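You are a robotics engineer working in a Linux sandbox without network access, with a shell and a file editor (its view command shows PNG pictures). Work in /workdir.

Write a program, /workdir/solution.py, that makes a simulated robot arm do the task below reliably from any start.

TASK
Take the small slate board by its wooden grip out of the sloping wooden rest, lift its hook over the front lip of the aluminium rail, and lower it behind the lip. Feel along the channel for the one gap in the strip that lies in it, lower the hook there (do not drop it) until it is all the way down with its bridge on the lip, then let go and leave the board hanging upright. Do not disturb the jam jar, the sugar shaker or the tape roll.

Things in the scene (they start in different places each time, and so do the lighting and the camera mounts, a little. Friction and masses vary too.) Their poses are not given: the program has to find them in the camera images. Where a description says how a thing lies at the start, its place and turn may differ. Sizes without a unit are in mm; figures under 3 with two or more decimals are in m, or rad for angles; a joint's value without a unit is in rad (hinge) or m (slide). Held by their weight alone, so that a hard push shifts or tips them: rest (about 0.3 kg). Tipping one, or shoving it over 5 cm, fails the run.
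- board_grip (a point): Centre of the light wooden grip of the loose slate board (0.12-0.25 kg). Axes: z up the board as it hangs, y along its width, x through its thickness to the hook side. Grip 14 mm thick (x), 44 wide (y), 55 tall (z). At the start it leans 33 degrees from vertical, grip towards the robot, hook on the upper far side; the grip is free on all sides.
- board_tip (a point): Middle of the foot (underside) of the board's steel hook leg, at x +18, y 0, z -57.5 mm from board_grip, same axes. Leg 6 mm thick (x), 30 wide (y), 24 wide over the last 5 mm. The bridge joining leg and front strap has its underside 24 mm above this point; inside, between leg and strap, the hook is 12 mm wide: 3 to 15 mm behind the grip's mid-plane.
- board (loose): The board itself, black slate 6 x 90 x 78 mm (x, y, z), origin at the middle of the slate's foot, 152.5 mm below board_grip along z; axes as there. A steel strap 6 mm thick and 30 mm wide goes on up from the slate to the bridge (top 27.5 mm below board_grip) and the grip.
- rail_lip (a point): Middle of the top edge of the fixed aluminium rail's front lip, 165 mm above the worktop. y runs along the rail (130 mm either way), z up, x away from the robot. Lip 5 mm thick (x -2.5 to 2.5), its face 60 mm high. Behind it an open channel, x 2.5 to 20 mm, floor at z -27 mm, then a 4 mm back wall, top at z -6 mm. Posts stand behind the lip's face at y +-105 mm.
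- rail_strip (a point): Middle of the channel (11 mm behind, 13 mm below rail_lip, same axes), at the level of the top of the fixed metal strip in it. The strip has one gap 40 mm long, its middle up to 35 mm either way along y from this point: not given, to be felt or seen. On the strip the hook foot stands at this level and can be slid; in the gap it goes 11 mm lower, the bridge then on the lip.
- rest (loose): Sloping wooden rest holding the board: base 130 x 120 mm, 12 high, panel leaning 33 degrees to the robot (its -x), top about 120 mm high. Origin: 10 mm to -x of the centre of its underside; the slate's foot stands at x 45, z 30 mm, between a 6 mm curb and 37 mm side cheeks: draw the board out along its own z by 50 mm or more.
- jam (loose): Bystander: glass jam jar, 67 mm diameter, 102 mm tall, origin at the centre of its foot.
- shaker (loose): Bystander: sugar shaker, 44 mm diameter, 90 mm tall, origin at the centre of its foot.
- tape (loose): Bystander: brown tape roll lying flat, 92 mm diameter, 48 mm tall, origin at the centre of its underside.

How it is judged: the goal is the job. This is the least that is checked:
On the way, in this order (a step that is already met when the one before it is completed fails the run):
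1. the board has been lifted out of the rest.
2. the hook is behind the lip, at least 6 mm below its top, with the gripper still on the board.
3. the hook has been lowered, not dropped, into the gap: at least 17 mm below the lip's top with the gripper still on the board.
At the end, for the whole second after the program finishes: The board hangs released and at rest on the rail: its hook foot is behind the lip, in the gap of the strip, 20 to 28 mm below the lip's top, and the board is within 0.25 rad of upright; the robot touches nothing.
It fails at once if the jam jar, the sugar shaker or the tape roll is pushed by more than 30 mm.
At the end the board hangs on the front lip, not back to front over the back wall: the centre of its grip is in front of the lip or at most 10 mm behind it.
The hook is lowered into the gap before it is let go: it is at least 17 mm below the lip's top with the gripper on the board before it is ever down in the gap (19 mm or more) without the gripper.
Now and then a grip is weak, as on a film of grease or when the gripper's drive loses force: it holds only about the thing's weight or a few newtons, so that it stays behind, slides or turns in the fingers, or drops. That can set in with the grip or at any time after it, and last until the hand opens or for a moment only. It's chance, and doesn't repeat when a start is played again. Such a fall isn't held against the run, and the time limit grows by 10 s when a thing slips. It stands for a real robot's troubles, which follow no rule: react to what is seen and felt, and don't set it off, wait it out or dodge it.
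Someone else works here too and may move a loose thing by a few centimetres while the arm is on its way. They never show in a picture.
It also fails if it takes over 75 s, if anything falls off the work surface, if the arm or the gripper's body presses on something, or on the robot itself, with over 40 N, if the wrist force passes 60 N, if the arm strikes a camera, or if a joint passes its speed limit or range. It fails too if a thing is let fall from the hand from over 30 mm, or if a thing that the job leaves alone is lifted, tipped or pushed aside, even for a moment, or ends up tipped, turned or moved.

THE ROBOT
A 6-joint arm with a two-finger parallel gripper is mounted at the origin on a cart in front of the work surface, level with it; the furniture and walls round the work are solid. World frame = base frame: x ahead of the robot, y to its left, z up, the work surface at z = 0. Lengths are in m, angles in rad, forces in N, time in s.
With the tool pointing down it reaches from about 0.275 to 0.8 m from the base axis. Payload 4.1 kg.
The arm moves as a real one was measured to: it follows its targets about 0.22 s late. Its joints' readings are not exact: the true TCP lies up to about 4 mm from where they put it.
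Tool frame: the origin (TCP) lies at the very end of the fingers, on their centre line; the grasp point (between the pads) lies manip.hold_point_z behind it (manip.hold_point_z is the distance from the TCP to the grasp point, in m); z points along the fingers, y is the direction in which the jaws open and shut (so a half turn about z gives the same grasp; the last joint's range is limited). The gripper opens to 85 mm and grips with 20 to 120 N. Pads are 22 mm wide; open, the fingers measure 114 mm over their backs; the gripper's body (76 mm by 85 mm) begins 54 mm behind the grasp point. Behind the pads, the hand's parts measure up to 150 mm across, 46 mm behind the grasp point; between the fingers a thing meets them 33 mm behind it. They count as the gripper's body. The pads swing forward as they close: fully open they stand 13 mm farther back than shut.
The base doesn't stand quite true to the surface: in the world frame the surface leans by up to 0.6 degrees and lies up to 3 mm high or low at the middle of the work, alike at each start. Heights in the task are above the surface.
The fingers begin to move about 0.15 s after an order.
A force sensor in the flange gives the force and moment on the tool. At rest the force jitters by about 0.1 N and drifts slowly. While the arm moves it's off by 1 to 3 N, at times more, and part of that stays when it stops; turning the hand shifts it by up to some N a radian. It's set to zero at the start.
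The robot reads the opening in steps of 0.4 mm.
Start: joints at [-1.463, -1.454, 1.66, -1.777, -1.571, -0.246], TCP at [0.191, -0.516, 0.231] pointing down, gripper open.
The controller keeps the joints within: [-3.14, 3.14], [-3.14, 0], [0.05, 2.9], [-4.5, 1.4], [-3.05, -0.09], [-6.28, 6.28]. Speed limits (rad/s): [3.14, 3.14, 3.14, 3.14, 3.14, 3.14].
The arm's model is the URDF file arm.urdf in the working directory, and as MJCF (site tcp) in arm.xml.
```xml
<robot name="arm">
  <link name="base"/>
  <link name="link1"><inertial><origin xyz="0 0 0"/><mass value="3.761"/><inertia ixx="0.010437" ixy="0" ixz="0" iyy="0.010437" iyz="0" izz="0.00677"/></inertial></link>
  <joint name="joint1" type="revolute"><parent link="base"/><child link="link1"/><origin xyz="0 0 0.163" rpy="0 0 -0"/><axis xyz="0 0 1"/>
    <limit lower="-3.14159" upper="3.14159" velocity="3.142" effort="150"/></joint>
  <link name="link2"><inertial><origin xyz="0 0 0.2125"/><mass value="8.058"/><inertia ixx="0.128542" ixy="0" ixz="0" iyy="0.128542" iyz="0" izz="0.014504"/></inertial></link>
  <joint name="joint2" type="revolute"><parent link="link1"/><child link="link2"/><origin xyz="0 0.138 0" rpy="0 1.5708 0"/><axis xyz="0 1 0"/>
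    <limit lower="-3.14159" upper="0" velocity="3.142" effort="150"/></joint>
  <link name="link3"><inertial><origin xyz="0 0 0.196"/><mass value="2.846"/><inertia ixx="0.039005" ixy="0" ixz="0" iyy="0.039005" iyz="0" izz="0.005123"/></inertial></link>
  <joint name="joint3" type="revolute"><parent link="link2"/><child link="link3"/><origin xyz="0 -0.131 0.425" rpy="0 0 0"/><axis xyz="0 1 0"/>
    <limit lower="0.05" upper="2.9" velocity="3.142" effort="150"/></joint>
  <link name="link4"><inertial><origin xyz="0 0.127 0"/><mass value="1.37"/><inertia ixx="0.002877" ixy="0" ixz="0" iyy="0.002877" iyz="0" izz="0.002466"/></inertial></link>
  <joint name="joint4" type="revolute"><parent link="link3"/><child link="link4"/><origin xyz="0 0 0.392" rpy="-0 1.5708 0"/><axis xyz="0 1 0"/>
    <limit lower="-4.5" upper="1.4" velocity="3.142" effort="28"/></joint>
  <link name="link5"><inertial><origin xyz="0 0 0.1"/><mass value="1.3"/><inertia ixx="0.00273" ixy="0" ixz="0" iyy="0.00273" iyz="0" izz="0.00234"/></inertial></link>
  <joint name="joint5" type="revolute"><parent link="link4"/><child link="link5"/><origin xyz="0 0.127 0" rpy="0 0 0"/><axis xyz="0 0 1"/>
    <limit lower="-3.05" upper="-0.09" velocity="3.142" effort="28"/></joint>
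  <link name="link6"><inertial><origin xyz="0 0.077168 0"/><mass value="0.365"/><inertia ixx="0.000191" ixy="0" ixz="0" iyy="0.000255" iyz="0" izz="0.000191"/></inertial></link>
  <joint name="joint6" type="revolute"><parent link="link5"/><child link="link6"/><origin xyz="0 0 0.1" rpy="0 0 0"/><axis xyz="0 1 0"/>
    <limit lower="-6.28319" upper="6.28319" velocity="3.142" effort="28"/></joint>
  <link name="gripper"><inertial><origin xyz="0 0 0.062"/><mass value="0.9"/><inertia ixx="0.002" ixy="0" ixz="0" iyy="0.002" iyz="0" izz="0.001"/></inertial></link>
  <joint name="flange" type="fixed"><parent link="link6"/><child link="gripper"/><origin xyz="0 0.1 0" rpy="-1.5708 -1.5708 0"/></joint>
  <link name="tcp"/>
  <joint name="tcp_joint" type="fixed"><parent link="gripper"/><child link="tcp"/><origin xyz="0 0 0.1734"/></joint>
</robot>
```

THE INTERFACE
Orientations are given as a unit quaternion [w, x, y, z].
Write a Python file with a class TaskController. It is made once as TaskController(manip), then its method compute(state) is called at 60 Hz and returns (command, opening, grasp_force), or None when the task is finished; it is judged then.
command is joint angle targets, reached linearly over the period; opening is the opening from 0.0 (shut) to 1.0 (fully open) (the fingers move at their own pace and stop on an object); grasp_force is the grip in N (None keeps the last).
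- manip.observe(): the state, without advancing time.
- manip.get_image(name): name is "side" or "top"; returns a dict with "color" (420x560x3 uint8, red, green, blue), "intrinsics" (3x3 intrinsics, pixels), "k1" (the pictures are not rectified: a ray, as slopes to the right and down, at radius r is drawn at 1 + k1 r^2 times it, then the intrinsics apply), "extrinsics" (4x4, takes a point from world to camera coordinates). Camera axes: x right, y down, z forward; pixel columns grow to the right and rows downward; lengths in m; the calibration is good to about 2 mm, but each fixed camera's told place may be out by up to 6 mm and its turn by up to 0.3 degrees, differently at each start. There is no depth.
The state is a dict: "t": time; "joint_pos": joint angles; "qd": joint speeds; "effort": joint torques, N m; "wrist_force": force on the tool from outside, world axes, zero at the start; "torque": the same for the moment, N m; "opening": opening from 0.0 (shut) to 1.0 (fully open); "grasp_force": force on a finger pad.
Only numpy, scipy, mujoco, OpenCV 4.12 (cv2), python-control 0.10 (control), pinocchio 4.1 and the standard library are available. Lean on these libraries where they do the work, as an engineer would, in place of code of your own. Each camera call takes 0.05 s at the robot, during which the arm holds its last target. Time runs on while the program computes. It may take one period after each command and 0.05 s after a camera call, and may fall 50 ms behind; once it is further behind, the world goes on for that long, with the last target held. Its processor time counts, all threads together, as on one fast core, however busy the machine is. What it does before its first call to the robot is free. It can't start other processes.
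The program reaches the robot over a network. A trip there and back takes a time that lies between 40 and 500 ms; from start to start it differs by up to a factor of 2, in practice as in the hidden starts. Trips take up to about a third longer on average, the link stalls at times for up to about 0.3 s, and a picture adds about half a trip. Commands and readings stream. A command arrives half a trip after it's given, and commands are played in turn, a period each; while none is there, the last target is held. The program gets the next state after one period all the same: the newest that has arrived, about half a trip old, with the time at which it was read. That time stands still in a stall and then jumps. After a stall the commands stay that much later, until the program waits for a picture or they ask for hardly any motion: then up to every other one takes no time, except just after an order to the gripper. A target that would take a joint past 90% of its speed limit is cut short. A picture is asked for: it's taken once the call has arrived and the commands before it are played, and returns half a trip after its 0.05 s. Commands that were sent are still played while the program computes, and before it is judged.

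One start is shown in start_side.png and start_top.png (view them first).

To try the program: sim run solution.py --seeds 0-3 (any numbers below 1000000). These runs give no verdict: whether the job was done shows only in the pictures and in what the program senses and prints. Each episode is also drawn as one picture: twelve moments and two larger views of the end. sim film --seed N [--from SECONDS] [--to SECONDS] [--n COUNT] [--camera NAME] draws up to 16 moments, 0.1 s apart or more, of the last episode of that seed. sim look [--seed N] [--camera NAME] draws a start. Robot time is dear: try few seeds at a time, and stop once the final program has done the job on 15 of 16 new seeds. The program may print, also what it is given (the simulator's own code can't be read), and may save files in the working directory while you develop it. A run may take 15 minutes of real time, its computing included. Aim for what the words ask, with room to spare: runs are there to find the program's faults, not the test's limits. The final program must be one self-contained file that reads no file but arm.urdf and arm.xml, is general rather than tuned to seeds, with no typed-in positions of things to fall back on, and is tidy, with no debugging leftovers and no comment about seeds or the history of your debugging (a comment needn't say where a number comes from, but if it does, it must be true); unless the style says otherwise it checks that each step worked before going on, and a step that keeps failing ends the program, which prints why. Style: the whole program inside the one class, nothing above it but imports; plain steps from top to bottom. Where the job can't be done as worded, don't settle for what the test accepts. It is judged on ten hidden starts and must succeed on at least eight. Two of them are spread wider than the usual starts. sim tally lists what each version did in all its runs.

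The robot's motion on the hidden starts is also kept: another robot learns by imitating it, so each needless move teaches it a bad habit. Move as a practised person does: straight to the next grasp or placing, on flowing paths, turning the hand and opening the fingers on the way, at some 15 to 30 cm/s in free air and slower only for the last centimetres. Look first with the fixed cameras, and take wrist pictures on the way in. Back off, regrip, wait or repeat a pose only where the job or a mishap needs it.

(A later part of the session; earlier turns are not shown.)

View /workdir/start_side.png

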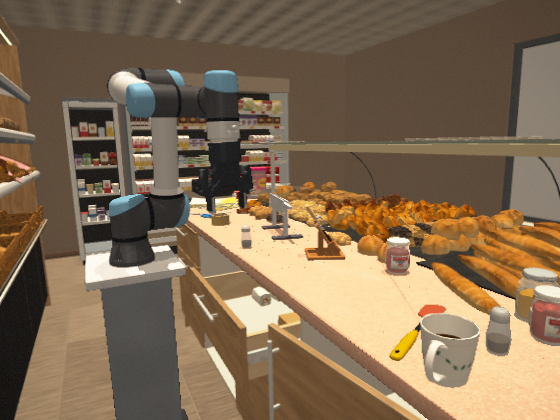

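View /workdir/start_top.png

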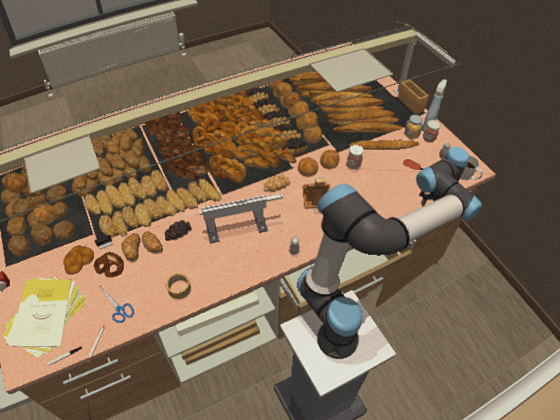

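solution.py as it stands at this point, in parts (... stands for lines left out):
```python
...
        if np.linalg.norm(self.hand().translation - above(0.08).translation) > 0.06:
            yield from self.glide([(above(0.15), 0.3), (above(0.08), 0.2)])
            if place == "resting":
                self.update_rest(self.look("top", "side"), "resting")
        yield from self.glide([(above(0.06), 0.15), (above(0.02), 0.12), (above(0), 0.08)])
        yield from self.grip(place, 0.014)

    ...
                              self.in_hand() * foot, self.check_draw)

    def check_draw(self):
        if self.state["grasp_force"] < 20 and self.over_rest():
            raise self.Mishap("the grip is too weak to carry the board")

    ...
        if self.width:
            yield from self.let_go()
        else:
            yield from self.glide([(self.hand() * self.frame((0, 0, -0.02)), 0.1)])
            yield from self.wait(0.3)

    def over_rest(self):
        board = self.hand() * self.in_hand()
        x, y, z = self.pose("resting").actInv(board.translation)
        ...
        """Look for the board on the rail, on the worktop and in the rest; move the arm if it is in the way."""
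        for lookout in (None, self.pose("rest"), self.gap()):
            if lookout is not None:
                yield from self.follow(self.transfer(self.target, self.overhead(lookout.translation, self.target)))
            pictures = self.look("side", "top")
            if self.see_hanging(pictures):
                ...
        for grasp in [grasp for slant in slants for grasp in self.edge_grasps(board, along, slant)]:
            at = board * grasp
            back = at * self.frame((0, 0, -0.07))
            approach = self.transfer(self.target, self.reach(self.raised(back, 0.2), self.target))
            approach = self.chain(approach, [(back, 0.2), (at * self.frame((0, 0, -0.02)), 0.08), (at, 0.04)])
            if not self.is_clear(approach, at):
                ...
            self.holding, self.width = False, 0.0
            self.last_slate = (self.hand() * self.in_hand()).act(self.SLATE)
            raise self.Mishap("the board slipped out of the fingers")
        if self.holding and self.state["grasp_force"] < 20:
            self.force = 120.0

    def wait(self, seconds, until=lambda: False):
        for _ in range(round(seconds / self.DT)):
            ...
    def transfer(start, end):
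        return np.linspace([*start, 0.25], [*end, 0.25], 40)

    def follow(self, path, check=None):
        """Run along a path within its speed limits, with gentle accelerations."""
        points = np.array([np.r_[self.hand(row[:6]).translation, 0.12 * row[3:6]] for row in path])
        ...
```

```bash
cd /workdir; python3 - <<'E'
s=open('solution.py').read()
def rep(a,b):
    global s
    assert s.count(a)==1,(s.count(a),a); s=s.replace(a,b)
rep('''        if self.holding and self.state["grasp_force"] < 20:
            self.force = 120.0
''','')
rep('if self.state["grasp_force"] < 20 and self.over_rest()','if self.state["grasp_force"] < self.force / 2 and self.over_rest()')
rep('''        else:
            yield from self.glide([(self.hand() * self.frame((0, 0, -0.02)), 0.1)])
''','''        else:
            yield from self.glide([(self.hand() * self.frame((0, 0, -0.02)), 0.1)])
            self.opening = 0.6
''')
rep('self.follow(self.transfer(self.target, self.overhead(lookout.translation, self.target)))','self.follow(self.travel(self.overhead(lookout.translation, self.target)))')
rep('approach = self.transfer(self.target, self.reach(self.raised(back, 0.2), self.target))','approach = self.travel(self.reach(self.raised(back, 0.2), self.target))')
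rep('''    def follow(self''','''    def travel(self, joints):
        """A path from here to high-up joints, rising first if the hand is down among the things."""
        hand = self.hand()
        rise = self.path([(self.raised(hand, max(0, 0.24 - hand.translation[2])), 0.25)], self.target)
        return np.vstack([rise, self.transfer(rise[-1, :6], joints)])

    def follow(self''')
rep('''                self.update_rest(self.look("top", "side"), "resting")
''','''                pictures = self.look("top", "side")
                self.update_rest(pictures, "resting")
                if self.match(pictures, "rest") < 0.2:
                    raise self.Stuck("the rest is no longer to be seen")
''')
open('solution.py','w').write(s)
E
awk 'length>120' solution.py | wc -l; wc -l solution.py; sed -n 1,560p solution.py | head -c 29000
```

```bash
cd /workdir; tail -c +29001 solution.py | head -c 29500
```

```text
17
917 solution.py
import contextlib

import cv2
import mujoco
import numpy as np
import pinocchio as pin
from scipy.interpolate import BSpline, CubicHermiteSpline
from scipy.ndimage import uniform_filter1d


class TaskController:
    """Takes the slate board out of its rest and hangs it in the gap of the rail.

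    The arm, the cameras and the things are one MuJoCo model whose joints are the unknowns:
    the things' poses and the errors of the cameras and of the arm's readings. A Kalman filter
    fits the model's outlines to the edges in the pictures. The steps of the job are generators
    that yield once per control period.
    """

    class Mishap(Exception):
        """A step did not work: look for the board and go on from wherever it is."""

    class Stuck(Exception):
        """The job cannot go on."""

    DT = 1 / 60
    STROKE = 0.085
    TCP = 0.1734
    LEAN = np.radians(33)
    LIP_HEIGHT = 0.165
    TIP = np.array([0.018, 0.0, -0.0575])  # from the grip: the hook's foot, the slate's foot and its middle
    FOOT = np.array([0.0, 0.0, -0.1525])
    SLATE = np.array([0.0, 0.0, -0.1135])
    CHANNEL = 0.009  # the hook's foot behind the lip when the lip is in the middle of the hook
    SEATED = 0.024  # the hook's foot below the lip's top when the bridge is on the lip
    INSET = dict(side=0.1, top=0.3)  # pixels by which the things look smaller than their sharp-edged boxes
    PLACES = ("resting", "held", "hanging", "lying")

    # Boxes (x from, to, y from, to, z from, to), in mm.
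    BOARD = [(-3, 3, -45, 45, -152.5, -74.5), (-3, 3, -15, 15, -74.5, -27.5), (3, 21, -15, 15, -33.5, -27.5),
             (15, 21, -15, 15, -57.5, -33.5), (-7, 7, -22, 22, -27.5, 27.5)]
    REST = [(-55, 75, -60, 60, 0, 12), (25, 50, -46, 46, 12, 26),
            (-8.5, 2.5, 27, 37.5, 12, 88), (-8.5, 2.5, -37.5, -27, 12, 88)]
    CRADLE = [(-13, -3, -47, 47, -8, 111.5), (-3, 12.5, -47, 47, -8, 0),
              (-13, 8.5, 47, 55.5, -8, 37), (-13, 8.5, -55.5, -47, -8, 37)]
    RAIL = [(-2.5, 2.5, -130, 130, 105, 165), (2.5, 24, -130, 130, 134, 138), (20, 24, -130, 130, 138, 159),
            (2.5, 18.5, 92.5, 117.5, 8, 134), (2.5, 18.5, -117.5, -92.5, 8, 134),
            (-46, 80, 83.5, 126.5, 0, 8), (-46, 80, -126.5, -83.5, 0, 8)]
    STRIP = [(3, 19.5, 20, 172.5, 138, 152), (3, 19.5, -172.5, -20, 138, 152)]
    PALM = [(-38, 38, -43, 43, 50, 100), (-20, 20, -72, 72, 65, 128)]
    FINGER = [(-11, 11, -7, 7, -45, 0)]
    KEEP_OUT = [(300, 1200, -900, 900, -100, -2), (720, 1200, -900, 900, 335, 400), (700, 1200, -900, 900, 0, 100)]
    # Cylinders and capsules (link, both ends, radius) and bystanders' cylinders (radius, z from, to), in mm.
    TUBES = [("link2", (0, 0, 110, 0, 0, 320), 42.5), ("link3", (0, 0, 110, 0, 0, 320), 37.3),
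             ("link4", (0, 55, 0, 0, 80, 0), 37.5), ("link5", (0, 0, 100, 0, 50, 100), 37.5),
             ("link6", (0, 50, 0, 0, 95, 0), 37.5), ("gripper", (0, 0, 3, 0, 0, 40), 37.5)]
    HOUSINGS = [("link1", (0, 0, -150, 0, 0, 40), 66), ("link2", (0, -110, 0, 0, 30, 0), 64),
                ("link2", (0, 0, 0, 0, 0, 50), 60), ("link2", (0, -110, 425, 0, 30, 425), 64),
                ("link2", (0, 0, 380, 0, 0, 425), 60), ("link3", (0, 0, 0, 0, 0, 50), 60),
                ("link3", (0, -35, 392, 0, 15, 392), 44), ("link4", (0, 127, -35, 0, 127, 50), 42),
                ("link4", (0, 105, 0, 0, 127, 0), 36), ("link5", (0, -35, 100, 0, -25, 100), 44)]
    BYSTANDERS = dict(jam=[(33.5, 0, 80), (31, 80, 102)], shaker=[(21, 0, 42), (18.5, 42, 66), (16.5, 66, 87)], tape=[(46, 0, 48)])

    def __init__(self, manip):
        self.manip = manip
        self.build_scene()
        self.state = manip.observe()
        self.target = np.array(self.state["joint_pos"])
        self.opening, self.force = 1.0, 60.0
        self.holding, self.width = False, 0.0
        self.last_slate = None
        self.steps = self.job()

    def compute(self, state):
        self.state = state
        try:
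            next(self.steps)
        except StopIteration:
            return None
        except self.Stuck as reason:
            print(f"Giving up: {reason}.")
            return None
        return self.target, self.opening, self.force

    # ---- The job

    def job(self):
        self.survey()
        place = "resting"
        for _ in range(6):
            try:
                if place == "lying":
                    yield from self.recover_fallen_board()
                else:
                    yield from self.take(place)
                    if place == "resting":
                        yield from self.carry_to_rail()
                    yield from self.lower_into_gap()
                yield from self.let_go()
            except self.Mishap as mishap:
                print(f"Mishap: {mishap}.")
                yield from self.back_off()
            place = yield from self.find_board()
            if place == "hanging" and self.hook("hanging")[2] > self.SEATED - 0.004:
                print("The board hangs in the gap.")
                return
        raise self.Stuck("the board is still not hung after six attempts")

    def survey(self):
        """Calibrate the cameras on the arm, then find the rail, the gap in its strip and the rest."""
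        side, top = self.first_pictures = pictures = self.look("side", "top")
        self.show("resting")
        self.track(pictures, ["arm"], (4, 3, 2))
        guesses = self.search([top], "rail", 4, rail_x=np.arange(0.36, 0.72, 0.005),
                              rail_y=np.arange(-0.1, 0.45, 0.01), rail_yaw=np.arange(-0.6, 0.61, 0.06))
        self.choose(guesses, pictures, "rail")
        guesses = self.search([side], "rest", 3, rest_x=np.arange(0.36, 0.74, 0.005),
                              rest_y=np.arange(-0.54, 0.08, 0.012), rest_yaw=np.arange(-1.25, 0.85, 0.12))
        self.choose(guesses, pictures, "rest")
        self.mean, = self.search([top], "strip", 1, strip_y=np.arange(-0.04, 0.04, 0.001))
        self.track(pictures, ["rail", "strip", "rest", "resting"], (2, 1.5, 1.5))
        for thing in ("rail", "rest"):
            if self.match(pictures, thing) < 0.2:
                raise self.Stuck(f"the {thing} is not to be seen")

    def take(self, place):
        """Grip the board by the flat faces of its grip, in the rest or on the rail."""
        grasps = [self.frame((0, 0, -0.016), (np.pi, 0, turn)) for turn in (np.pi / 2, -np.pi / 2)]
        grasp = max(grasps, key=lambda g: self.hand().rotation[:, 1] @ (self.pose(place) * g).rotation[:, 1])

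        def above(height):
            return self.pose(place) * self.frame((0.001, 0, height)) * grasp

        self.opening, self.force = 0.6, 60.0
        if np.linalg.norm(self.hand().translation - above(0.08).translation) > 0.06:
            yield from self.glide([(above(0.15), 0.3), (above(0.08), 0.2)])
            if place == "resting":
                pictures = self.look("top", "side")
                self.update_rest(pictures, "resting")
                if self.match(pictures, "rest") < 0.2:
                    raise self.Stuck("the rest is no longer to be seen")
        yield from self.glide([(above(0.06), 0.15), (above(0.02), 0.12), (above(0), 0.08)])
        yield from self.grip(place, 0.014)

    def grip(self, place, width):
        """Close the fingers and check that they stop on something of the right width."""
        self.opening, self.width = 0.0, width
        yield from self.wait(1.5, until=lambda: self.state["grasp_force"] > 40 or self.state["opening"] < 0.05)
        if abs(self.state["opening"] * self.STROKE - width) > 0.004:
            raise self.Mishap("the fingers missed the board")
        self.holding = True
        self.attach(self.hand().inverse() * self.pose(place))
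        self.show("held")

    def carry_to_rail(self):
        """Draw the board out along its own z and swing it, about its foot, to above the channel."""
        foot = self.frame(self.FOOT)
        start = self.hand() * self.in_hand() * foot
        risen = start * self.frame((0.005, 0, 0.11))
        behind_rail = self.gap().actInv(risen.translation)[0]
        risen.translation[2] = np.interp(behind_rail, (-0.06, -0.02), (0.165, 0.21))
        over = self.hooked(-0.03, -0.09, 0) * foot
        over.translation[2] = risen.translation[2]
        yield from self.glide([(start * self.frame((0, 0, 0.015)), 0.1), (start * self.frame((0.004, 0, 0.075)), 0.2),
                               (risen, 0.28), (over, 0.28),
                               (self.hooked(-0.003, -0.04, -0.055) * foot, 0.2),
                               (self.hooked(self.CHANNEL - 0.002, -0.025, -0.042) * foot, 0.1)],
                              self.in_hand() * foot, self.check_draw)

    def check_draw(self):
        if self.state["grasp_force"] < self.force / 2 and self.over_rest():
            raise self.Mishap("the grip is too weak to carry the board")

    def lower_into_gap(self):
        """Lower the hook where the gap is seen; if it stops short on the strip, feel along for the gap."""
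        for _ in range(4):
            self.update_held(self.look("side", "top"))
            x, y, depth = self.hook()
            behind_lip = depth > 0.009 and 0 < x < 0.02
            if behind_lip and depth > self.SEATED - 0.004:
                return
            if behind_lip:
                yield from self.move_hook((self.CHANNEL, y, depth - 0.003, 0.03))
                yield from self.feel_along_strip()
            else:
                if depth > -0.007:
                    yield from self.move_hook((x, y, -0.014, 0.06))
                yield from self.move_hook((self.CHANNEL, 0, min(depth / 2, -0.014), 0.12), (self.CHANNEL, 0, -0.005, 0.05))
            touched = yield from self.press(self.hooked(self.CHANNEL, 0, self.SEATED), self.gap())
            if touched and abs(self.hook()[2] - self.SEATED) < 0.004:
                return
        if self.hook()[2] < 0.009:
            raise self.Stuck("the hook will not go behind the lip")
        raise self.Mishap("the hook will not go down into the gap")

    def move_hook(self, *guides):
        yield from self.glide([(self.hooked(x, y, depth), speed) for x, y, depth, speed in guides], self.in_hand())

    def feel_along_strip(self):
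        """Slide the hook's foot along the strip under a light load, towards the seen gap first, until it sinks."""
        if not (yield from self.press(self.hooked(self.CHANNEL, 0, self.hook()[2] + 0.003), self.gap())):
            return
        _, y, level = self.hook()
        gap_offset, = self.mean[self.dofs("strip_y")]
        hand_on_board, force_at_rest = self.in_hand().inverse(), self.state["wrist_force"]
        for direction in (-1, 1) if y > 0 else (1, -1):
            while direction * (y + gap_offset) < 0.045:
                _, reached, depth = self.hook()
                if depth > level + 0.0008:
                    return
                if (force_at_rest - self.state["wrist_force"]) @ self.gap().rotation[:, 1] * direction > 9:
                    y = reached
                    break
                y = np.clip(y + direction * 0.012 * self.DT, reached - 0.004, reached + 0.004)
                self.target = self.solve(self.hooked(self.CHANNEL, y, depth + 0.0005) * hand_on_board, self.target)
                yield from self.tick()

    def let_go(self):
        """Open the fingers and draw them back off the board."""
        self.holding = False
        self.last_slate = (self.hand() * self.in_hand()).act(self.SLATE)
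        self.opening = (self.width + 0.025) / self.STROKE
        yield from self.wait(2, until=lambda: self.state["opening"] * self.STROKE > self.width + 0.003)
        yield from self.glide([(self.hand() * self.frame((0, 0, -0.08)), 0.2)])

    # ---- Recovery

    def back_off(self):
        """After a mishap, set the board down if it is still in the hand, and get the fingers off it."""
        if self.holding and self.over_rest():
            with contextlib.suppress(self.Mishap):
                yield from self.press(self.seat(), self.seat())
        if self.width:
            yield from self.let_go()
        else:
            yield from self.glide([(self.hand() * self.frame((0, 0, -0.02)), 0.1)])
            self.opening = 0.6
            yield from self.wait(0.3)

    def over_rest(self):
        board = self.hand() * self.in_hand()
        x, y, z = self.pose("resting").actInv(board.translation)
        return np.hypot(x, y) < 0.008 and z < 0.09

    def find_board(self):
        """Look for the board on the rail, on the worktop and in the rest; move the arm if it is in the way."""
        for lookout in (None, self.pose("rest"), self.gap()):
            if lookout is not None:
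                yield from self.follow(self.travel(self.overhead(lookout.translation, self.target)))
            pictures = self.look("side", "top")
            if self.see_hanging(pictures):
                return "hanging"
            self.show(None)
            self.update_rest(pictures)
            if self.see_resting(pictures):
                return "resting"
            if self.see_lying(pictures):
                self.see_bystanders(pictures + self.first_pictures)
                return "lying"
        raise self.Stuck("the board is neither on the rail, nor in the rest, nor lying on the worktop")

    def recover_fallen_board(self):
        """Pick the board up by its edges and take it as far as the arm can: to the rail, the rest or a clear spot."""
        destination, end, width, approach, carry = self.plan_recovery()
        self.opening, self.force = 0.75, 120.0
        yield from self.follow(approach)
        yield from self.grip("lying", width)
        yield from self.follow(carry)
        if destination == "rail":
            yield from self.lower_into_gap()
        elif destination == "rest":
            self.update_held(self.look("side", "top"))
            yield from self.glide([(end * self.frame((0.002, 0, 0.06)), 0.06), (end * self.frame((0.001, 0, 0.042)), 0.04)],
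                                  self.in_hand())
            yield from self.press(end, end)
        else:
            yield from self.press(end, self.frame())

    def plan_recovery(self):
        """The destination, the board's pose there, the width gripped, and clear paths to the board and on from it."""
        by_grip = self.plan_pickups(0.0, 0.044, (50, 40, 32, 60, 70))
        options = [("rail", self.hooked(self.CHANNEL, 0, self.SEATED), by_grip), ("rest", self.seat(), by_grip)]
        if len(by_grip) < 6:
            steep = self.plan_pickups(-0.048, 0.030, (80, 100, 120)) + self.plan_pickups(-0.005, 0.044, (80, 100, 120))
            options += [("worktop", end, steep) for end in self.clear_spots()]
        for destination, end, pickups in options:
            for grasp, width, approach, lift in pickups:
                carry = self.plan_carry(lift, grasp, destination, end)
                if carry is not None:
                    return destination, end, width, approach, carry
        raise self.Stuck("the arm has no safe way to pick up the fallen board and hang it")

    def edge_grasps(self, board, along, slant):
        """Both grasps across a lying board's width, the fingers slanted so many degrees from its z and clear of the worktop."""
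        turned = self.frame((0, 0, along), (0, np.pi + np.sign(board.rotation[2, 0]) * np.radians(slant), 0))
        at = board * turned
        room = at.translation[2] - self.pose("table").translation[2] - 0.011 * abs(at.rotation[2, 0])
        return [turned * self.frame((0, 0, min(0.016, room / -at.rotation[2, 2])), (0, 0, turn)) for turn in (0, np.pi)]

    def plan_pickups(self, along, width, slants):
        """The grasps that can be reached and lifted, drawing the board from under things if need be, with their paths."""
        board, pickups = self.pose("lying"), []
        for grasp in [grasp for slant in slants for grasp in self.edge_grasps(board, along, slant)]:
            at = board * grasp
            back = at * self.frame((0, 0, -0.07))
            approach = self.travel(self.reach(self.raised(back, 0.2), self.target))
            approach = self.chain(approach, [(back, 0.2), (at * self.frame((0, 0, -0.02)), 0.08), (at, 0.04)])
            if not self.is_clear(approach, at):
                continue
            self.attach(grasp.inverse())
            for draw in (0, 0.05, -0.05, 0.09, -0.09):
                freed = self.raised(at, 0.02)
                freed.translation[:2] += draw * board.rotation[:2, 2]
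                lift = self.path([(self.raised(at, 0.015), 0.05), (freed, 0.1), (self.raised(freed, 0.22), 0.2)], approach[-1, :6])
                if self.is_clear(lift, self.raised(freed, 0.22), laden=True):
                    pickups.append((grasp, width, approach, lift))
                    break
        return sorted(pickups, key=lambda pickup: abs(pickup[2][-1, 5] - self.target[5]) > np.pi / 2)

    def clear_spots(self):
        """Poses on the worktop, the nearest first, in which the hand has room to come at the grip from a slant."""
        board, poses = self.pose("lying"), []
        for x, y, heading in np.mgrid[0.40:0.56:0.05, -0.55:0.3:0.05, -1:2:2].reshape(3, -1).T:
            turn = heading * np.pi / 2 - np.arctan2(board.rotation[1, 2], board.rotation[0, 2])
            pose = pin.SE3(pin.rpy.rpyToMatrix(0.0, 0.0, turn) @ board.rotation, np.array([x, y, board.translation[2]]))
            at = pose * self.edge_grasps(pose, 0.0, 40)[0]
            rising = self.path([(self.raised(at, 0.15), 0.1)], self.reach(at, self.target))
            if self.is_clear(rising, self.raised(at, 0.15)):
                poses.append(pose)
        return sorted(poses, key=lambda pose: np.linalg.norm(pose.translation - board.translation))

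    def plan_carry(self, lift, grasp, destination, end):
        """A clear path that goes on from the lift to just short of the destination, or None."""
        if destination == "rail":
            over, short = self.hooked(-0.05, 0, -0.12), self.hooked(-0.02, 0, -0.02)
        elif destination == "rest":
            over, short = self.raised(end * self.frame((0.01, 0, 0.09)), 0.1), end * self.frame((0.015, 0, 0.07))
        else:
            over, short = self.raised(end, 0.23), self.raised(end, 0.012)
        self.attach(grasp.inverse())
        joints = lift[-1, :6]
        if not self.is_clear(self.reach(end * grasp, joints)[None], end * grasp):
            return None
        path = self.chain(np.vstack([lift, self.transfer(joints, self.reach(over * grasp, joints))]), [(short * grasp, 0.15)])
        return path if self.is_clear(path, short * grasp, laden=True) else None

    def is_clear(self, path, end, laden=False):
        """Whether a path gets to its end within the joints' ranges and without a collision."""
        low, high = self.model.jnt_range[:6].T
        if not self.hand(path[-1, :6]).isApprox(end, 1e-3) or np.any((path[:, :6] < low + 0.05) | (path[:, :6] > high - 0.05)):
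            return False
        self.set_fingers(0.75)
        for joints in path[::-1, :6]:
            self.pose_scene(joints)
            mujoco.mj_collision(self.model, self.data)
            for pair, distance in zip(self.data.contact.geom, self.data.contact.dist):
                if "held" not in self.owner[pair] or laden and distance < -0.003:
                    return False
        return True

    # ---- Where things are

    @staticmethod
    def frame(position=(0, 0, 0), rpy=(0, 0, 0)):
        return pin.SE3(pin.rpy.rpyToMatrix(*map(float, rpy)), np.array(position, float))

    @staticmethod
    def raised(pose, height):
        return pin.SE3(pose.rotation, pose.translation + [0, 0, height])

    def pose(self, name):
        body = self.data.body(name)
        return pin.SE3(body.xmat.reshape(3, 3), body.xpos)

    def hand(self, joints=None):
        """The TCP's pose at the given joint readings, by default at the present target."""
        self.pose_scene(self.target if joints is None else joints)
        site = self.data.site("tcp")
        return pin.SE3(site.xmat.reshape(3, 3), site.xpos)

    def in_hand(self):
        return self.hand().inverse() * self.pose("held")

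    def seat(self):
        """The board as it stands in the rest."""
        return self.pose("cradle") * self.frame(-self.FOOT)

    def gap(self):
        """The lip's top edge at the middle of the gap."""
        return self.pose("strip") * self.frame((0, 0, self.LIP_HEIGHT))

    def hooked(self, x, y, depth):
        """The upright board with its hook's foot x behind the lip, y beside the gap and depth below the lip's top."""
        return self.gap() * self.frame(np.array([x, y, -depth]) - self.TIP)

    def hook(self, place="held"):
        """Where the hook's foot is now, as x, y and depth."""
        self.pose_scene(self.state["joint_pos"])
        return self.gap().actInv(self.pose(place).act(self.TIP)) * [1, 1, -1]

    # ---- Motion

    def tick(self):
        """Let one period pass, minding the board in the hand."""
        yield
        if self.holding and self.state["opening"] * self.STROKE < self.width - 0.005:
            self.holding, self.width = False, 0.0
            self.last_slate = (self.hand() * self.in_hand()).act(self.SLATE)
            raise self.Mishap("the board slipped out of the fingers")

    def wait(self, seconds, until=lambda: False):
        for _ in range(round(seconds / self.DT)):
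            yield from self.tick()
            if until():
                return

    def solve(self, goal, joints, rounds=2):
        """Joint targets, near the given ones, that put the TCP at the goal."""
        jacobian = np.zeros((6, self.model.nv))
        for _ in range(rounds):
            hand = self.hand(joints)
            mujoco.mj_jacSite(self.model, self.data, jacobian[:3], jacobian[3:], 0)
            error = np.concatenate([goal.translation - hand.translation, pin.log3(goal.rotation @ hand.rotation.T)])
            step = np.linalg.solve(jacobian[:, :6], error)
            joints = joints + step / max(1, np.abs(step).max() / 0.3)
        return joints

    def overhead(self, point, joints):
        """Joints with the hand pointing down from high above a point, its last joint as given."""
        bearing = np.arctan2(point[1], point[0])
        goal = self.frame((0.48 * np.cos(bearing), 0.48 * np.sin(bearing), 0.34), (np.pi, 0, bearing))
        solved = self.solve(goal, np.array([bearing - 0.28, -1.6, 1.6, -np.pi / 2, -np.pi / 2, 0]), 20)
        return np.r_[solved[:5], joints[5]]

    def reach(self, goal, joints):
        """Joints for a far goal, elbow up, with the last joint turned as little as may be from the given one."""
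        seed = self.overhead(goal.translation, joints)
        jaws = self.hand(seed).rotation.T @ goal.rotation[:, 1]
        seed[5] += np.arctan2(-jaws[0], jaws[1])
        solved = self.solve(goal, seed, 20)
        turns = solved[5] + 2 * np.pi * np.arange(-2, 3)
        solved[5] = min(turns[np.abs(turns) < 5.5], key=lambda angle: abs(angle - joints[5]))
        return solved

    def path(self, waypoints, joints, tool=None):
        """Rows of joints and speed limit that take a frame on the hand along a spline through (pose, speed) guides."""
        tool = pin.SE3.Identity() if tool is None else tool
        start = self.hand(joints) * tool
        guides = [[*start.translation, 0, 0, 0, waypoints[0][1]]]
        guides += [[*pose.translation, *pin.log3(pose.rotation @ start.rotation.T), speed] for pose, speed in waypoints]
        degree = min(2, len(waypoints))
        knots = np.r_[np.zeros(degree), np.linspace(0, 1, len(guides) - degree + 1), np.ones(degree)]
        rows = BSpline(knots, np.array(guides), degree)(np.linspace(0, 1, 16 * len(waypoints)))
        for row in rows:
            joints = self.solve(pin.SE3(pin.exp3(row[3:6]) @ start.rotation, row[:3]) * tool.inverse(), joints)
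            row[:6] = joints
        return rows

    def chain(self, path, waypoints):
        return np.vstack([path, self.path(waypoints, path[-1, :6])])

    @staticmethod
    def transfer(start, end):
        return np.linspace([*start, 0.25], [*end, 0.25], 40)

    def travel(self, joints):
        """A path from here to high-up joints, rising first if the hand is down among the things."""
        hand = self.hand()
        rise = self.path([(self.raised(hand, max(0, 0.24 - hand.translation[2])), 0.25)], self.target)
        return np.vstack([rise, self.transfer(rise[-1, :6], joints)])

    def follow(self, path, check=None):
        """Run along a path within its speed limits, with gentle accelerations."""
        points = np.array([np.r_[self.hand(row[:6]).translation, 0.12 * row[3:6]] for row in path])
        moving = np.r_[True, np.linalg.norm(np.diff(points, axis=0), axis=1) > 1e-6]
        path, steps = path[moving], np.diff(points[moving], axis=0)
        if len(path) < 3:
            return
        length = np.linalg.norm(steps, axis=1)
        bend = 2 * np.linalg.norm(np.diff(steps / length[:, None], axis=0), axis=1) / (length[1:] + length[:-1])
        acceleration = 0.8
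        speed = np.r_[0, np.minimum(path[1:-1, 6], np.sqrt(acceleration / (bend + 1e-6))), 0]
        for i in range(len(length)):
            speed[i + 1] = min(speed[i + 1], np.sqrt(speed[i] ** 2 + 2 * acceleration * length[i]))
        for i in reversed(range(len(length))):
            speed[i] = min(speed[i], np.sqrt(speed[i + 1] ** 2 + 2 * acceleration * length[i]))
        times = np.r_[0, np.cumsum(2 * length / (speed[1:] + speed[:-1]))]
        ticks = np.arange(-3 * self.DT, times[-1] + 4 * self.DT, self.DT)
        targets = np.transpose([np.interp(ticks, times, joint) for joint in path[:, :6].T])
        for self.target in uniform_filter1d(targets, 7, axis=0, mode="nearest")[1:]:
            yield from self.tick()
            if check:
                check()

    def glide(self, waypoints, tool=None, check=None):
        yield from self.follow(self.path(waypoints, self.target, tool), check)

    def press(self, board, axes, speed=0.016):
        """Lower the held board along the axes' z to the level of a pose and a little beyond; True if it meets something."""
        start, direction = self.hand(), -axes.rotation[:, 2]
        length = (board.translation - (start * self.in_hand()).translation) @ direction
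        sent, loads, touched_at = 0.0, [], None
        for _ in range(round((2 * length / speed + 4) / self.DT)):
            reached = (self.hand(self.state["joint_pos"]).translation - start.translation) @ direction
            load = -self.state["wrist_force"] @ direction
            if touched_at is None:
                loads.append(load)
                if load > np.median(loads[-40:]) + 3:
                    sent, touched_at = reached + 0.0002, self.state["t"]
                elif reached > length + 0.004:
                    return False
                else:
                    # The target never gets far ahead of the arm, so a stalled link cannot make it push hard.
                    pace = speed if sent < length - 0.004 else speed / 2
                    sent = max(sent, min(sent + pace * self.DT, reached + 0.005, length + 0.0045))
            elif self.state["t"] > touched_at + 0.2:
                if load > np.median(loads[-40:]) + 2:
                    return True
                touched_at = None
            self.target = self.solve(pin.SE3(start.rotation, start.translation + sent * direction), self.target)
            yield from self.tick()
        return True

    # ---- Seeing the things

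    def update_rest(self, pictures, *others):
        """Find the rest anew, for someone may have moved it."""
        self.doubt(rest_x=0.02, rest_y=0.02, rest_yaw=0.1)
        x, y, yaw = self.mean[self.dofs("rest_x", "rest_y", "rest_yaw")]
        around = np.arange(-0.07, 0.071, 0.005)
        self.mean, = self.search(pictures, "rest", 1, rest_x=x + around, rest_y=y + around,
                                 rest_yaw=yaw + np.arange(-0.36, 0.37, 0.12))
        self.track(pictures, ["arm", "rest", *others], (3, 2, 1.5))

    def update_held(self, pictures):
        """Measure how the board sits in the fingers. Unless it has plainly slid or turned, the grasp counts as well."""
        by_faces = self.width < 0.02
        across, turn = ("held_y", "held_roll") if by_faces else ("held_x", "held_pitch")
        self.track(pictures, ["arm"], (3, 2))
        gripped, cov = self.mean.copy(), self.cov.copy()
        self.doubt(**{across: 0.004, turn: 0.05}, held_z=0.008)
        guesses = self.search(pictures, "held", 2, held_z=np.arange(-0.045, 0.015, 0.003),
                              **{across: np.arange(-0.012, 0.013, 0.003), turn: np.arange(-0.6, 0.61, 0.1)})
        self.choose([self.mean, *guesses], pictures, "held")
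        slip = np.abs(self.mean - gripped)[self.dofs(across, "held_z", turn)]
        if self.match(pictures, "held") < 0.2 or by_faces and np.all(slip < (0.005
```

```text
, 0.003, 0.05)):
            self.mean, self.cov = gripped, cov
            self.doubt(**{across: 0.001, turn: 0.005})
        self.track(pictures, ["rail", "held"], (2, 1.5))

    def see_hanging(self, pictures):
        self.show("hanging")
        self.reset(hanging_x=0.0015, hanging_y=0.02, hanging_z=0.01, hanging_roll=0.05, hanging_pitch=0.03)
        self.mean[self.dofs("hanging_pitch")] = -0.04
        guesses = self.search(pictures, "hanging", 3, hanging_y=np.arange(-0.09, 0.09, 0.003),
                              hanging_z=np.arange(0, 0.026, 0.003), hanging_roll=np.arange(-0.2, 0.21, 0.1))
        self.choose(guesses, pictures, "hanging")
        self.track(pictures, ["hanging"], (1.5, 1.5))
        return self.match(pictures, "hanging") > 0.2 and self.colours(pictures, "hanging")[0] > 0.5

    def see_resting(self, pictures):
        self.show("resting")
        self.reset(resting_y=0.002, resting_z=0.004, resting_roll=0.02)
        self.track(pictures, ["resting"], (3, 2, 1.5))
        return self.match(pictures, "resting") > 0.08 and self.colours(pictures, "resting")[1] > 0.4

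    def see_lying(self, pictures):
        """Try the board, hook up and hook down, where it was last and at the darkest spots of the worktop."""
        top = pictures[1]
        camera = self.stage(top)
        spots = np.mgrid[0.3:0.7:0.01, -0.55:0.55:0.01, 0.008:0.009].reshape(3, -1).T
        spots = spots[np.isin(self.owner[self.cast(camera.translation, spots)], ["nothing", "strip"])]
        brightness = self.sample(cv2.blur(top["rgb"].max(2), (11, 11)), self.project(top, camera, spots))
        self.show("lying")
        self.reset(spot_x=0.02, spot_y=0.02, spot_yaw=0.1, lying_x=0.002, lying_pitch=0.04, lying_yaw=0.03)
        candidates = [self.last_slate]
        for _ in range(3):
            candidates.append(spots[brightness.argmin()])
            brightness[np.linalg.norm(spots - candidates[-1], axis=1) < 0.07] = np.inf
        trials, around = [], np.arange(-0.03, 0.031, 0.004)
        for spot in candidates:
            for face, rise, tilt in ((-1, 0.0042, 0.032), (1, 0.0103, 0.187)):
                lying = self.frame((0, 0, rise), (0, face * (np.pi / 2 - tilt), 0)) * self.frame(-self.SLATE)
                self.mount("lying", lying)
                self.mean[self.dofs("lying_x", "lying_pitch", "lying_yaw")] = 0
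                guesses = self.search(pictures, "lying", 4, spot_x=spot[0] + around, spot_y=spot[1] + around,
                                      spot_yaw=np.arange(-np.pi, np.pi, 0.13))
                trials.append((self.choose(guesses, pictures, "lying"), self.mean.copy(), lying))
        score, self.mean, lying = max(trials, key=lambda trial: trial[0])
        self.mount("lying", lying)
        self.track(pictures, ["lying"], (1.5, 1.5))
        return min(score, self.likeness(pictures, "lying")) > 0.9

    def see_bystanders(self, pictures):
        for thing in self.BYSTANDERS:
            x, y = f"{thing}_x", f"{thing}_y"
            self.reset(**{x: 0.01, y: 0.01})
            guesses = self.search(pictures, thing, 8, **{x: np.arange(0.33, 0.68, 0.004), y: np.arange(-0.6, 0.65, 0.008)})
            rail = self.pose("rail")
            off_rail = [guess for guess in guesses
                        if np.any(np.abs(rail.actInv(np.r_[guess[self.dofs(x, y)], 0])[:2]) > (0.05, 0.15))]
            self.choose(off_rail or guesses, pictures, thing)

    def colours(self, pictures, place):
        """The shares of the slate, the steel and the grip that have their colours in the pictures."""
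        geom, local = self.samples[place][:, 0].astype(int), self.samples[place][:, 5:]
        parts, rgb = [], []
        for picture in pictures:
            camera = self.stage(picture)
            points = self.data.geom_xpos[geom] + 0.6 * local @ self.pose(place).rotation.T
            hits = self.cast(camera.translation, points)
            visible = self.owner[hits] == place
            parts.append(hits[visible] - geom[0])
            rgb.append(self.sample(picture["rgb"], self.project(picture, camera, points))[visible])
        parts, rgb = np.concatenate(parts), np.vstack(rgb)
        value = rgb.max(1)
        grey = rgb.min(1) > 0.7 * value
        tests = ((parts == 0, value < 90), ((parts > 0) & (parts < 4), grey & (value > 70)), (parts == 4, ~grey & (value > 140)))
        return np.array([np.sum(part & right) / max(np.sum(part), 20) for part, right in tests])

    # ---- The scene model

    def build_scene(self):
        spec = mujoco.MjSpec.from_file("arm.xml")
        spec.compiler.boundmass = spec.compiler.boundinertia = 1e-3
        spread = {f"joint{i}": 0.002 for i in range(1, 7)}
        axes = dict(x=0, y=1, z=2, roll=0, pitch=1, yaw=2)
        owners = {}

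        def shape(parent, thing, **geometry):
            # One body per shape, as mj_multiRay culls by body. Kind 1 is an obstacle, kind 2 the arm's trunk.
            trunk, forearm = parent.name in ("link1", "link2"), parent.name == "link3"
            moving = not trunk and thing in ("arm", "housing", "finger", "held")
            kind = 2 if trunk else 0 if moving or thing in self.PLACES else 1
            name = f"shape{len(owners)}"
            owners[name] = thing
            parent.add_body().add_geom(name=name, contype=kind, conaffinity=(1 if forearm else 3) * moving,
                                       margin=(0.002 if thing == "finger" else 0.005) * moving, **geometry)

        def body(parent, name, boxes=(), thing=None, at=(0, 0, 0), lean=0.0, **joints):
            new = parent.add_body(name=name, pos=np.array(at) / 1e3, quat=[np.cos(lean / 2), 0, -np.sin(lean / 2), 0])
            for joint, sigma in joints.items():
                kind = mujoco.mjtJoint.mjJNT_SLIDE if len(joint) == 1 else mujoco.mjtJoint.mjJNT_HINGE
                new.add_joint(name=f"{name}_{joint}", type=kind, axis=np.eye(3)[axes[joint]])
                spread[f"{name}_{joint}"] = sigma
            for box in boxes:
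                low, high = np.reshape(box, (3, 2)).T / 1e3
                shape(new, thing or name, type=mujoco.mjtGeom.mjGEOM_BOX, pos=(low + high) / 2, size=(high - low) / 2)
            return new

        world, gripper = spec.worldbody, spec.body("gripper")
        for camera in ("side", "top"):
            body(world, camera, x=0.003, y=0.003, z=0.003, roll=0.0025, pitch=0.0025, yaw=0.0025)
            world.add_body().add_joint(name=f"{camera}_delay")
            spread[f"{camera}_delay"] = 0.03
        body(world, "keep_out", self.KEEP_OUT)
        table = body(world, "table", at=(500, 0, 0), z=0.0015, roll=0.004, pitch=0.004)
        worktop = body(table, "worktop", at=(-500, 0, 0))
        strip = body(body(worktop, "rail", self.RAIL, x=0.03, y=0.03, yaw=0.1), "strip", self.STRIP, y=0.02)
        rest = body(worktop, "rest", self.REST, x=0.03, y=0.03, yaw=0.1)
        cradle = body(rest, "cradle", self.CRADLE, "rest", at=(45, 0, 30), lean=self.LEAN)
        body(cradle, "resting", self.BOARD, at=(0, 0, 152.5), y=0.001, z=0.0003, roll=0.002)
        body(gripper, "held", self.BOARD, x=1, y=1, z=1, roll=1, pitch=1)
        body(strip, "hanging", self.BOARD, at=(-8, 0, 198.5), x=1, y=1, z=1, roll=1, pitch=1)
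        body(body(worktop, "spot", x=1, y=1, yaw=1), "lying", self.BOARD, x=1, pitch=1, yaw=1)
        for thing, parts in self.BYSTANDERS.items():
            bystander = body(worktop, thing, x=1, y=1)
            for radius, low, high in np.array(parts) / 1e3:
                shape(bystander, thing, type=mujoco.mjtGeom.mjGEOM_CYLINDER, fromto=[0, 0, low, 0, 0, high], size=[radius, 0, 0])
        body(gripper, "palm", self.PALM, "housing")
        body(gripper, "left", self.FINGER, "finger")
        body(gripper, "right", self.FINGER, "finger")
        for thing, kind, parts in (("arm", mujoco.mjtGeom.mjGEOM_CYLINDER, self.TUBES),
                                   ("housing", mujoco.mjtGeom.mjGEOM_CAPSULE, self.HOUSINGS)):
            for link, ends, radius in parts:
                shape(spec.body(link), thing, type=kind, fromto=np.array(ends) / 1e3, size=[radius / 1e3, 0, 0])

        self.model = model = spec.compile()
        self.data = mujoco.MjData(model)
        self.mean = np.zeros(model.nq)
        self.cov = np.diag([spread[model.joint(j).name] ** 2 for j in range(model.nq)])
        self.owner = np.array([owners[model.geom(g).name] for g in range(model.ngeom)] + ["nothing"])
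        self.samples = {thing: self.edge_samples(thing) for thing in set(owners.values()) - {"housing", "finger", "keep_out"}}

    def edge_samples(self, thing):
        """Points on a thing's edges, in their shapes' frames: shape, side offset for a round flank, tangent, point."""
        rows = []
        for geom in np.flatnonzero(self.owner == thing):
            size = self.model.geom_size[geom]
            if self.model.geom_type[geom] == mujoco.mjtGeom.mjGEOM_BOX:
                for axis, tangent in enumerate(np.eye(3)):
                    count = max(1, round(size[axis] / 0.002))
                    rows += [[geom, 0, *tangent, *np.roll([along, a, b], axis) * size]
                             for along in (2 * np.arange(count) + 1) / count - 1 for a in (-1, 1) for b in (-1, 1)]
                continue
            rows += [[geom, side * size[0], 0, 0, 1, 0, 0, along]
                     for along in np.arange(0.002 - size[1], size[1], 0.005) for side in (-1, 1)]
            if thing != "arm":
                rows += [[geom, 0, -np.sin(angle), np.cos(angle), 0, size[0] * np.cos(angle), size[0] * np.sin(angle), end]
                         for angle in np.arange(0, 2 * np.pi, 0.005 / size[0]) for end in (-size[1], size[1])]
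        return np.array(rows)

    def dofs(self, *names):
        return [self.model.joint(name).id for name in names]

    def doubt(self, **sigmas):
        dofs = self.dofs(*sigmas)
        self.cov[dofs, dofs] += np.square(list(sigmas.values()))

    def reset(self, **sigmas):
        dofs = self.dofs(*sigmas)
        self.mean[dofs] = self.cov[dofs, :] = self.cov[:, dofs] = 0
        self.doubt(**sigmas)

    def mount(self, name, pose):
        body = self.model.body(name)
        body.pos[:] = pose.translation
        mujoco.mju_mat2Quat(body.quat, pose.rotation.ravel())

    def attach(self, in_hand):
        """Put the model's held board in the hand, centred between the jaws."""
        self.mount("held", self.frame((0, -in_hand.translation[1], self.TCP)) * in_hand)
        self.reset(held_x=5e-4, held_y=5e-4, held_z=5e-4, held_roll=1e-3, held_pitch=1e-3)

    def show(self, place):
        """The model has a board in each place; only the one shown is seen by the cameras."""
        hidden = ["keep_out", *(other for other in self.PLACES if other != place)]
        self.model.geom_group[:] = np.isin(self.owner[:-1], hidden)

    def set_fingers(self, opening):
        for finger, side in (("left", 1), ("right", -1)):
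            self.model.body(finger).pos[:] = 0, side * (self.STROKE / 2 * opening + 0.007), self.TCP - 0.013 * opening ** 2

    def pose_scene(self, joints):
        self.data.qpos[:] = self.mean
        self.data.qpos[:6] += joints
        mujoco.mj_kinematics(self.model, self.data)
        mujoco.mj_comPos(self.model, self.data)

    # ---- Fitting the model to pictures

    def look(self, *cameras):
        """Pictures, each with the arm's joints at its moment, which is a little before the reading that follows it."""
        pictures = []
        for camera in cameras:
            before, picture = self.state, dict(self.manip.get_image(camera), camera=camera)
            self.state = after = self.manip.observe()
            motion = CubicHermiteSpline([min(before["t"] - after["t"], -0.1), 0],
                                        [before["joint_pos"], after["joint_pos"]], [before["qd"], after["qd"]])
            picture.update(joints=motion(-0.085), speeds=motion(-0.085, 1), opening=after["opening"],
                           rgb=picture["color"].astype(np.float32))
            picture["directions"] = self.edge_directions(picture["rgb"])
            self.reset(**{f"{camera}_delay": 0.03})
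            pictures.append(picture)
        return pictures

    @staticmethod
    def edge_directions(rgb):
        """Per pixel, the cosine and sine of twice the gradient's angle, fading out where there is no edge."""
        gx, gy = (cv2.Sobel(rgb, cv2.CV_32F, *order, scale=0.25) for order in ((1, 0), (0, 1)))
        xx, yy, xy = (cv2.transform(product, np.ones((1, 3))) for product in (gx * gx, gy * gy, gx * gy))
        strength = xx + yy + 30 ** 2
        return cv2.GaussianBlur(cv2.merge([(xx - yy) / strength, 2 * xy / strength]), (0, 0), 0.7)

    def stage(self, picture):
        """Pose the model as it was when the picture was taken; returns the camera's pose."""
        self.set_fingers(picture["opening"])
        self.mount(picture["camera"], pin.SE3(np.linalg.inv(picture["extrinsics"])))
        self.pose_scene(picture["joints"] + self.mean[self.dofs(picture["camera"] + "_delay")] * picture["speeds"])
        return self.pose(picture["camera"])

    @staticmethod
    def pixels(picture, x, y, z):
        (fx, _, cx), (_, fy, cy) = picture["intrinsics"][:2].tolist()
        x, y = x / z, y / z
        scale = 1 + float(picture["k1"]) * (x * x + y * y)
        return np.float32(fx * scale * x + cx), np.float32(fy * scale * y + cy)

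    def project(self, picture, camera, points):
        return np.stack(self.pixels(picture, *((points - camera.translation) @ camera.rotation).T), axis=1)

    @staticmethod
    def sample(image, pixels):
        return cv2.remap(image, pixels[None], None, cv2.INTER_LINEAR, borderMode=cv2.BORDER_REPLICATE)[0]

    def cast(self, eye, points):
        """The shape that the ray through each point meets first, or -1."""
        hits, distances = np.zeros(len(points), np.int32), np.zeros(len(points))
        shown = np.array([1, 0, 0, 0, 0, 0], np.uint8)
        mujoco.mj_multiRay(self.model, self.data, eye, (points - eye).ravel(), shown, True, -1, hits, distances, None,
                           len(points), 10.0)
        return hits

    def outline(self, eye, thing):
        """The visible points of a thing's silhouette, their outward normals and the bodies that carry them."""
        rows = self.samples[thing]
        geom, flank, tangent, local = rows[:, 0].astype(int), rows[:, 1:2], rows[:, 2:5], rows[:, 5:]
        frames = self.data.geom_xmat[geom].reshape(-1, 3, 3)
        offset = np.einsum("nij,nj->ni", frames, local)
        points = self.data.geom_xpos[geom] + offset
        normal = np.cross(points - eye, np.einsum("nij,nj->ni", frames, tangent))
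        normal /= np.linalg.norm(normal, axis=1, keepdims=True)
        normal *= np.sign(np.where(flank, flank, (offset * normal).sum(1, keepdims=True)))
        points += np.abs(flank) * normal
        keep = np.flatnonzero((np.einsum("nji,nj->ni", frames, normal) * np.sign(local)).min(1) > -1e-6)
        keep = keep[self.cast(eye, points[keep] - 0.0005 * normal[keep]) == geom[keep]]
        backdrop = ["nothing", "rail", "strip"] if thing in ("held", "hanging", *self.BYSTANDERS) else ["nothing"]
        for margin in (0.001, 0.005):
            keep = keep[np.isin(self.owner[self.cast(eye, points[keep] + margin * normal[keep])], backdrop)]
        return points[keep], normal[keep], self.model.body_weldid[self.model.geom_bodyid[geom[keep]]]

    def agreement(self, picture, thing, slides=(), shifts=np.zeros((1, 0)), most=1000):
        """For each shift along the slides, the sum of how well outline points lie on edges; and their number."""
        camera = self.stage(picture)
        points, normal, _ = self.outline(camera.translation, thing)
        if not len(points):
            return 0.0, 0
        points, normal = points[::len(points) // most + 1], normal[::len(points) // most + 1]
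        across = self.project(picture, camera, points + 0.005 * normal) - self.project(picture, camera, points)
        doubled = 2 * np.arctan2(across[:, 1], across[:, 0])
        shifts = np.float32(shifts @ self.data.xaxis[list(slides)] @ camera.rotation)
        local = np.float32((points - camera.translation) @ camera.rotation)
        seen = cv2.remap(picture["directions"], *self.pixels(picture, *(shifts.T[:, :, None] + local.T[:, None])), cv2.INTER_LINEAR)
        return seen.reshape(len(shifts), -1) @ np.float32([np.cos(doubled), np.sin(doubled)]).T.ravel(), len(points)

    def match(self, pictures, thing):
        """How well a thing's outline fits the pictures: about 0 by chance, 0.5 or so when it is there."""
        sums, counts = zip(*(self.agreement(picture, thing) for picture in pictures))
        return np.sum(sum(sums)) / max(sum(counts), 35 * len(pictures))

    def likeness(self, pictures, thing):
        """The match, and for the board its colours too, as shadows and the rail have outlines like its own."""
        slate, steel, grip = self.colours(pictures, thing) if thing in self.PLACES else (0, 0, 0)
        return self.match(pictures, thing) + slate * (1 + 2 * steel + grip) / 4

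    def search(self, pictures, thing, count, **grids):
        """The few best distinct states on a grid over some slides and at most one hinge."""
        slides = {self.dofs(name)[0]: values for name, values in grids.items() if name[-2] == "_"}
        turns = [(self.dofs(name), value) for name, values in grids.items() if name[-2] != "_" for value in values]
        places = np.stack(np.meshgrid(*slides.values()), axis=-1).reshape(-1, len(slides))
        slides, middle, turns = list(slides), places.mean(0), turns or [([], 0.0)]
        mean, groups = self.mean.copy(), self.model.geom_group.copy()
        self.mean[slides] = middle
        self.model.geom_group[:] = ~np.isin(self.owner[:-1], ["rail", "strip"] if thing in ("rail", "strip") else thing)
        scores = np.zeros((len(turns), len(places)))
        for score, (hinge, angle) in zip(scores, turns):
            self.mean[hinge] = angle
            sums, counts = zip(*(self.agreement(picture, thing, slides, places - middle, 80) for picture in pictures))
            score += sum(sums) / max(sum(counts), 1)
        self.mean, self.model.geom_group[:] = mean, groups
        guesses, apart = [], 2.8 * min(values[1] - values[0] for values in grids.values())
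        for _ in range(count):
            turn, place = np.unravel_index(scores.argmax(), scores.shape)
            guesses.append(mean.copy())
            guesses[-1][slides], guesses[-1][turns[turn][0]] = places[place], turns[turn][1]
            scores[max(0, turn - 2):turn + 3, np.linalg.norm(places - places[place], axis=1) < apart] = -np.inf
        return guesses

    def choose(self, guesses, pictures, thing):
        """Refine each guess and keep the one that fits best; returns its likeness."""
        cov, trials = self.cov, []
        for self.mean in guesses:
            self.track(pictures, [thing], (3, 2))
            trials.append((self.likeness(pictures, thing), self.mean))
            self.cov = cov
        score, self.mean = max(trials, key=lambda trial: trial[0])
        return score

    def nearest_edges(self, picture, camera, points, step, reach):
        """How many steps along its normal each point lies from an edge within reach, and how clear that edge is."""
        start = self.project(picture, camera, points)
        across = self.project(picture, camera, points + step) - start
        shifts = np.arange(-reach - 0.75, reach + 0.8, 0.25, dtype=np.float32)
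        profile = cv2.remap(picture["rgb"], start[:, None] + shifts[:, None] * across[:, None], None, cv2.INTER_LINEAR)
        contrast = np.linalg.norm(profile[:, 6:] - profile[:, :-6], axis=2) + 0.1
        shifts = shifts[3:-3]
        peak = shifts[(contrast * np.exp(-0.5 * (shifts / reach) ** 2)).argmax(1)]
        near = contrast ** 3 * np.exp(-0.5 * ((shifts - peak[:, None]) / 0.8) ** 2)
        near /= near.sum(1, keepdims=True)
        return near @ shifts, np.minimum((near * contrast).sum(1) / 40, 1)

    def sensitivity(self, body, points, gain):
        """How far points on a body move along the gain vectors per unit of each unknown."""
        linear, angular = np.zeros((2, 3, self.model.nv))
        mujoco.mj_jacBody(self.model, self.data, linear, angular, body)
        return gain @ linear + np.cross(points - self.data.xpos[body], gain) @ angular

    def track(self, pictures, things, reaches):
        """A robust, iterated Kalman update that draws the things' outlines onto edges within reach (in pixels)."""
        prior, prior_information = self.mean.copy(), np.linalg.inv(self.cov)
        for reach in reaches:
            rows = [np.zeros((0, self.model.nv + 2))]
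            for picture in pictures:
                camera = self.stage(picture)
                for thing in things:
                    points, normal, bodies = self.outline(camera.translation, thing)
                    if len(points) < 8:
                        continue
                    pixel = np.linalg.norm(points - camera.translation, axis=1, keepdims=True) / picture["intrinsics"][0, 0]
                    miss, clarity = self.nearest_edges(picture, camera, points, normal * pixel, reach)
                    miss += 0 if thing == "arm" else self.INSET[picture["camera"]]
                    gain = normal / pixel
                    jacobian = -self.sensitivity(self.model.body(picture["camera"]).id, points, gain)
                    for body in np.unique(bodies):
                        jacobian[bodies == body] += self.sensitivity(body, points[bodies == body], gain[bodies == body])
                    jacobian[:, self.dofs(picture["camera"] + "_delay")[0]] = jacobian[:, :6] @ picture["speeds"]
                    rows.append(np.c_[miss, clarity, jacobian])
            rows = np.vstack(rows)
            miss, clarity, jacobian = rows[:, 0], rows[:, 1], rows[:, 2:]
            step = np.zeros(len(prior))
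            for scale in np.geomspace(reach, max(0.7, reach / 4), 4):
                weighted = jacobian.T * (clarity / 1.5 / (1 + ((miss - jacobian @ step) / scale) ** 2)) ** 2
                information = prior_information + weighted @ jacobian
                step = np.linalg.solve(information, weighted @ miss + prior_information @ (prior - self.mean))
            self.mean = self.mean + step
        self.cov = np.linalg.inv(information)
        self.pose_scene(self.target)
```

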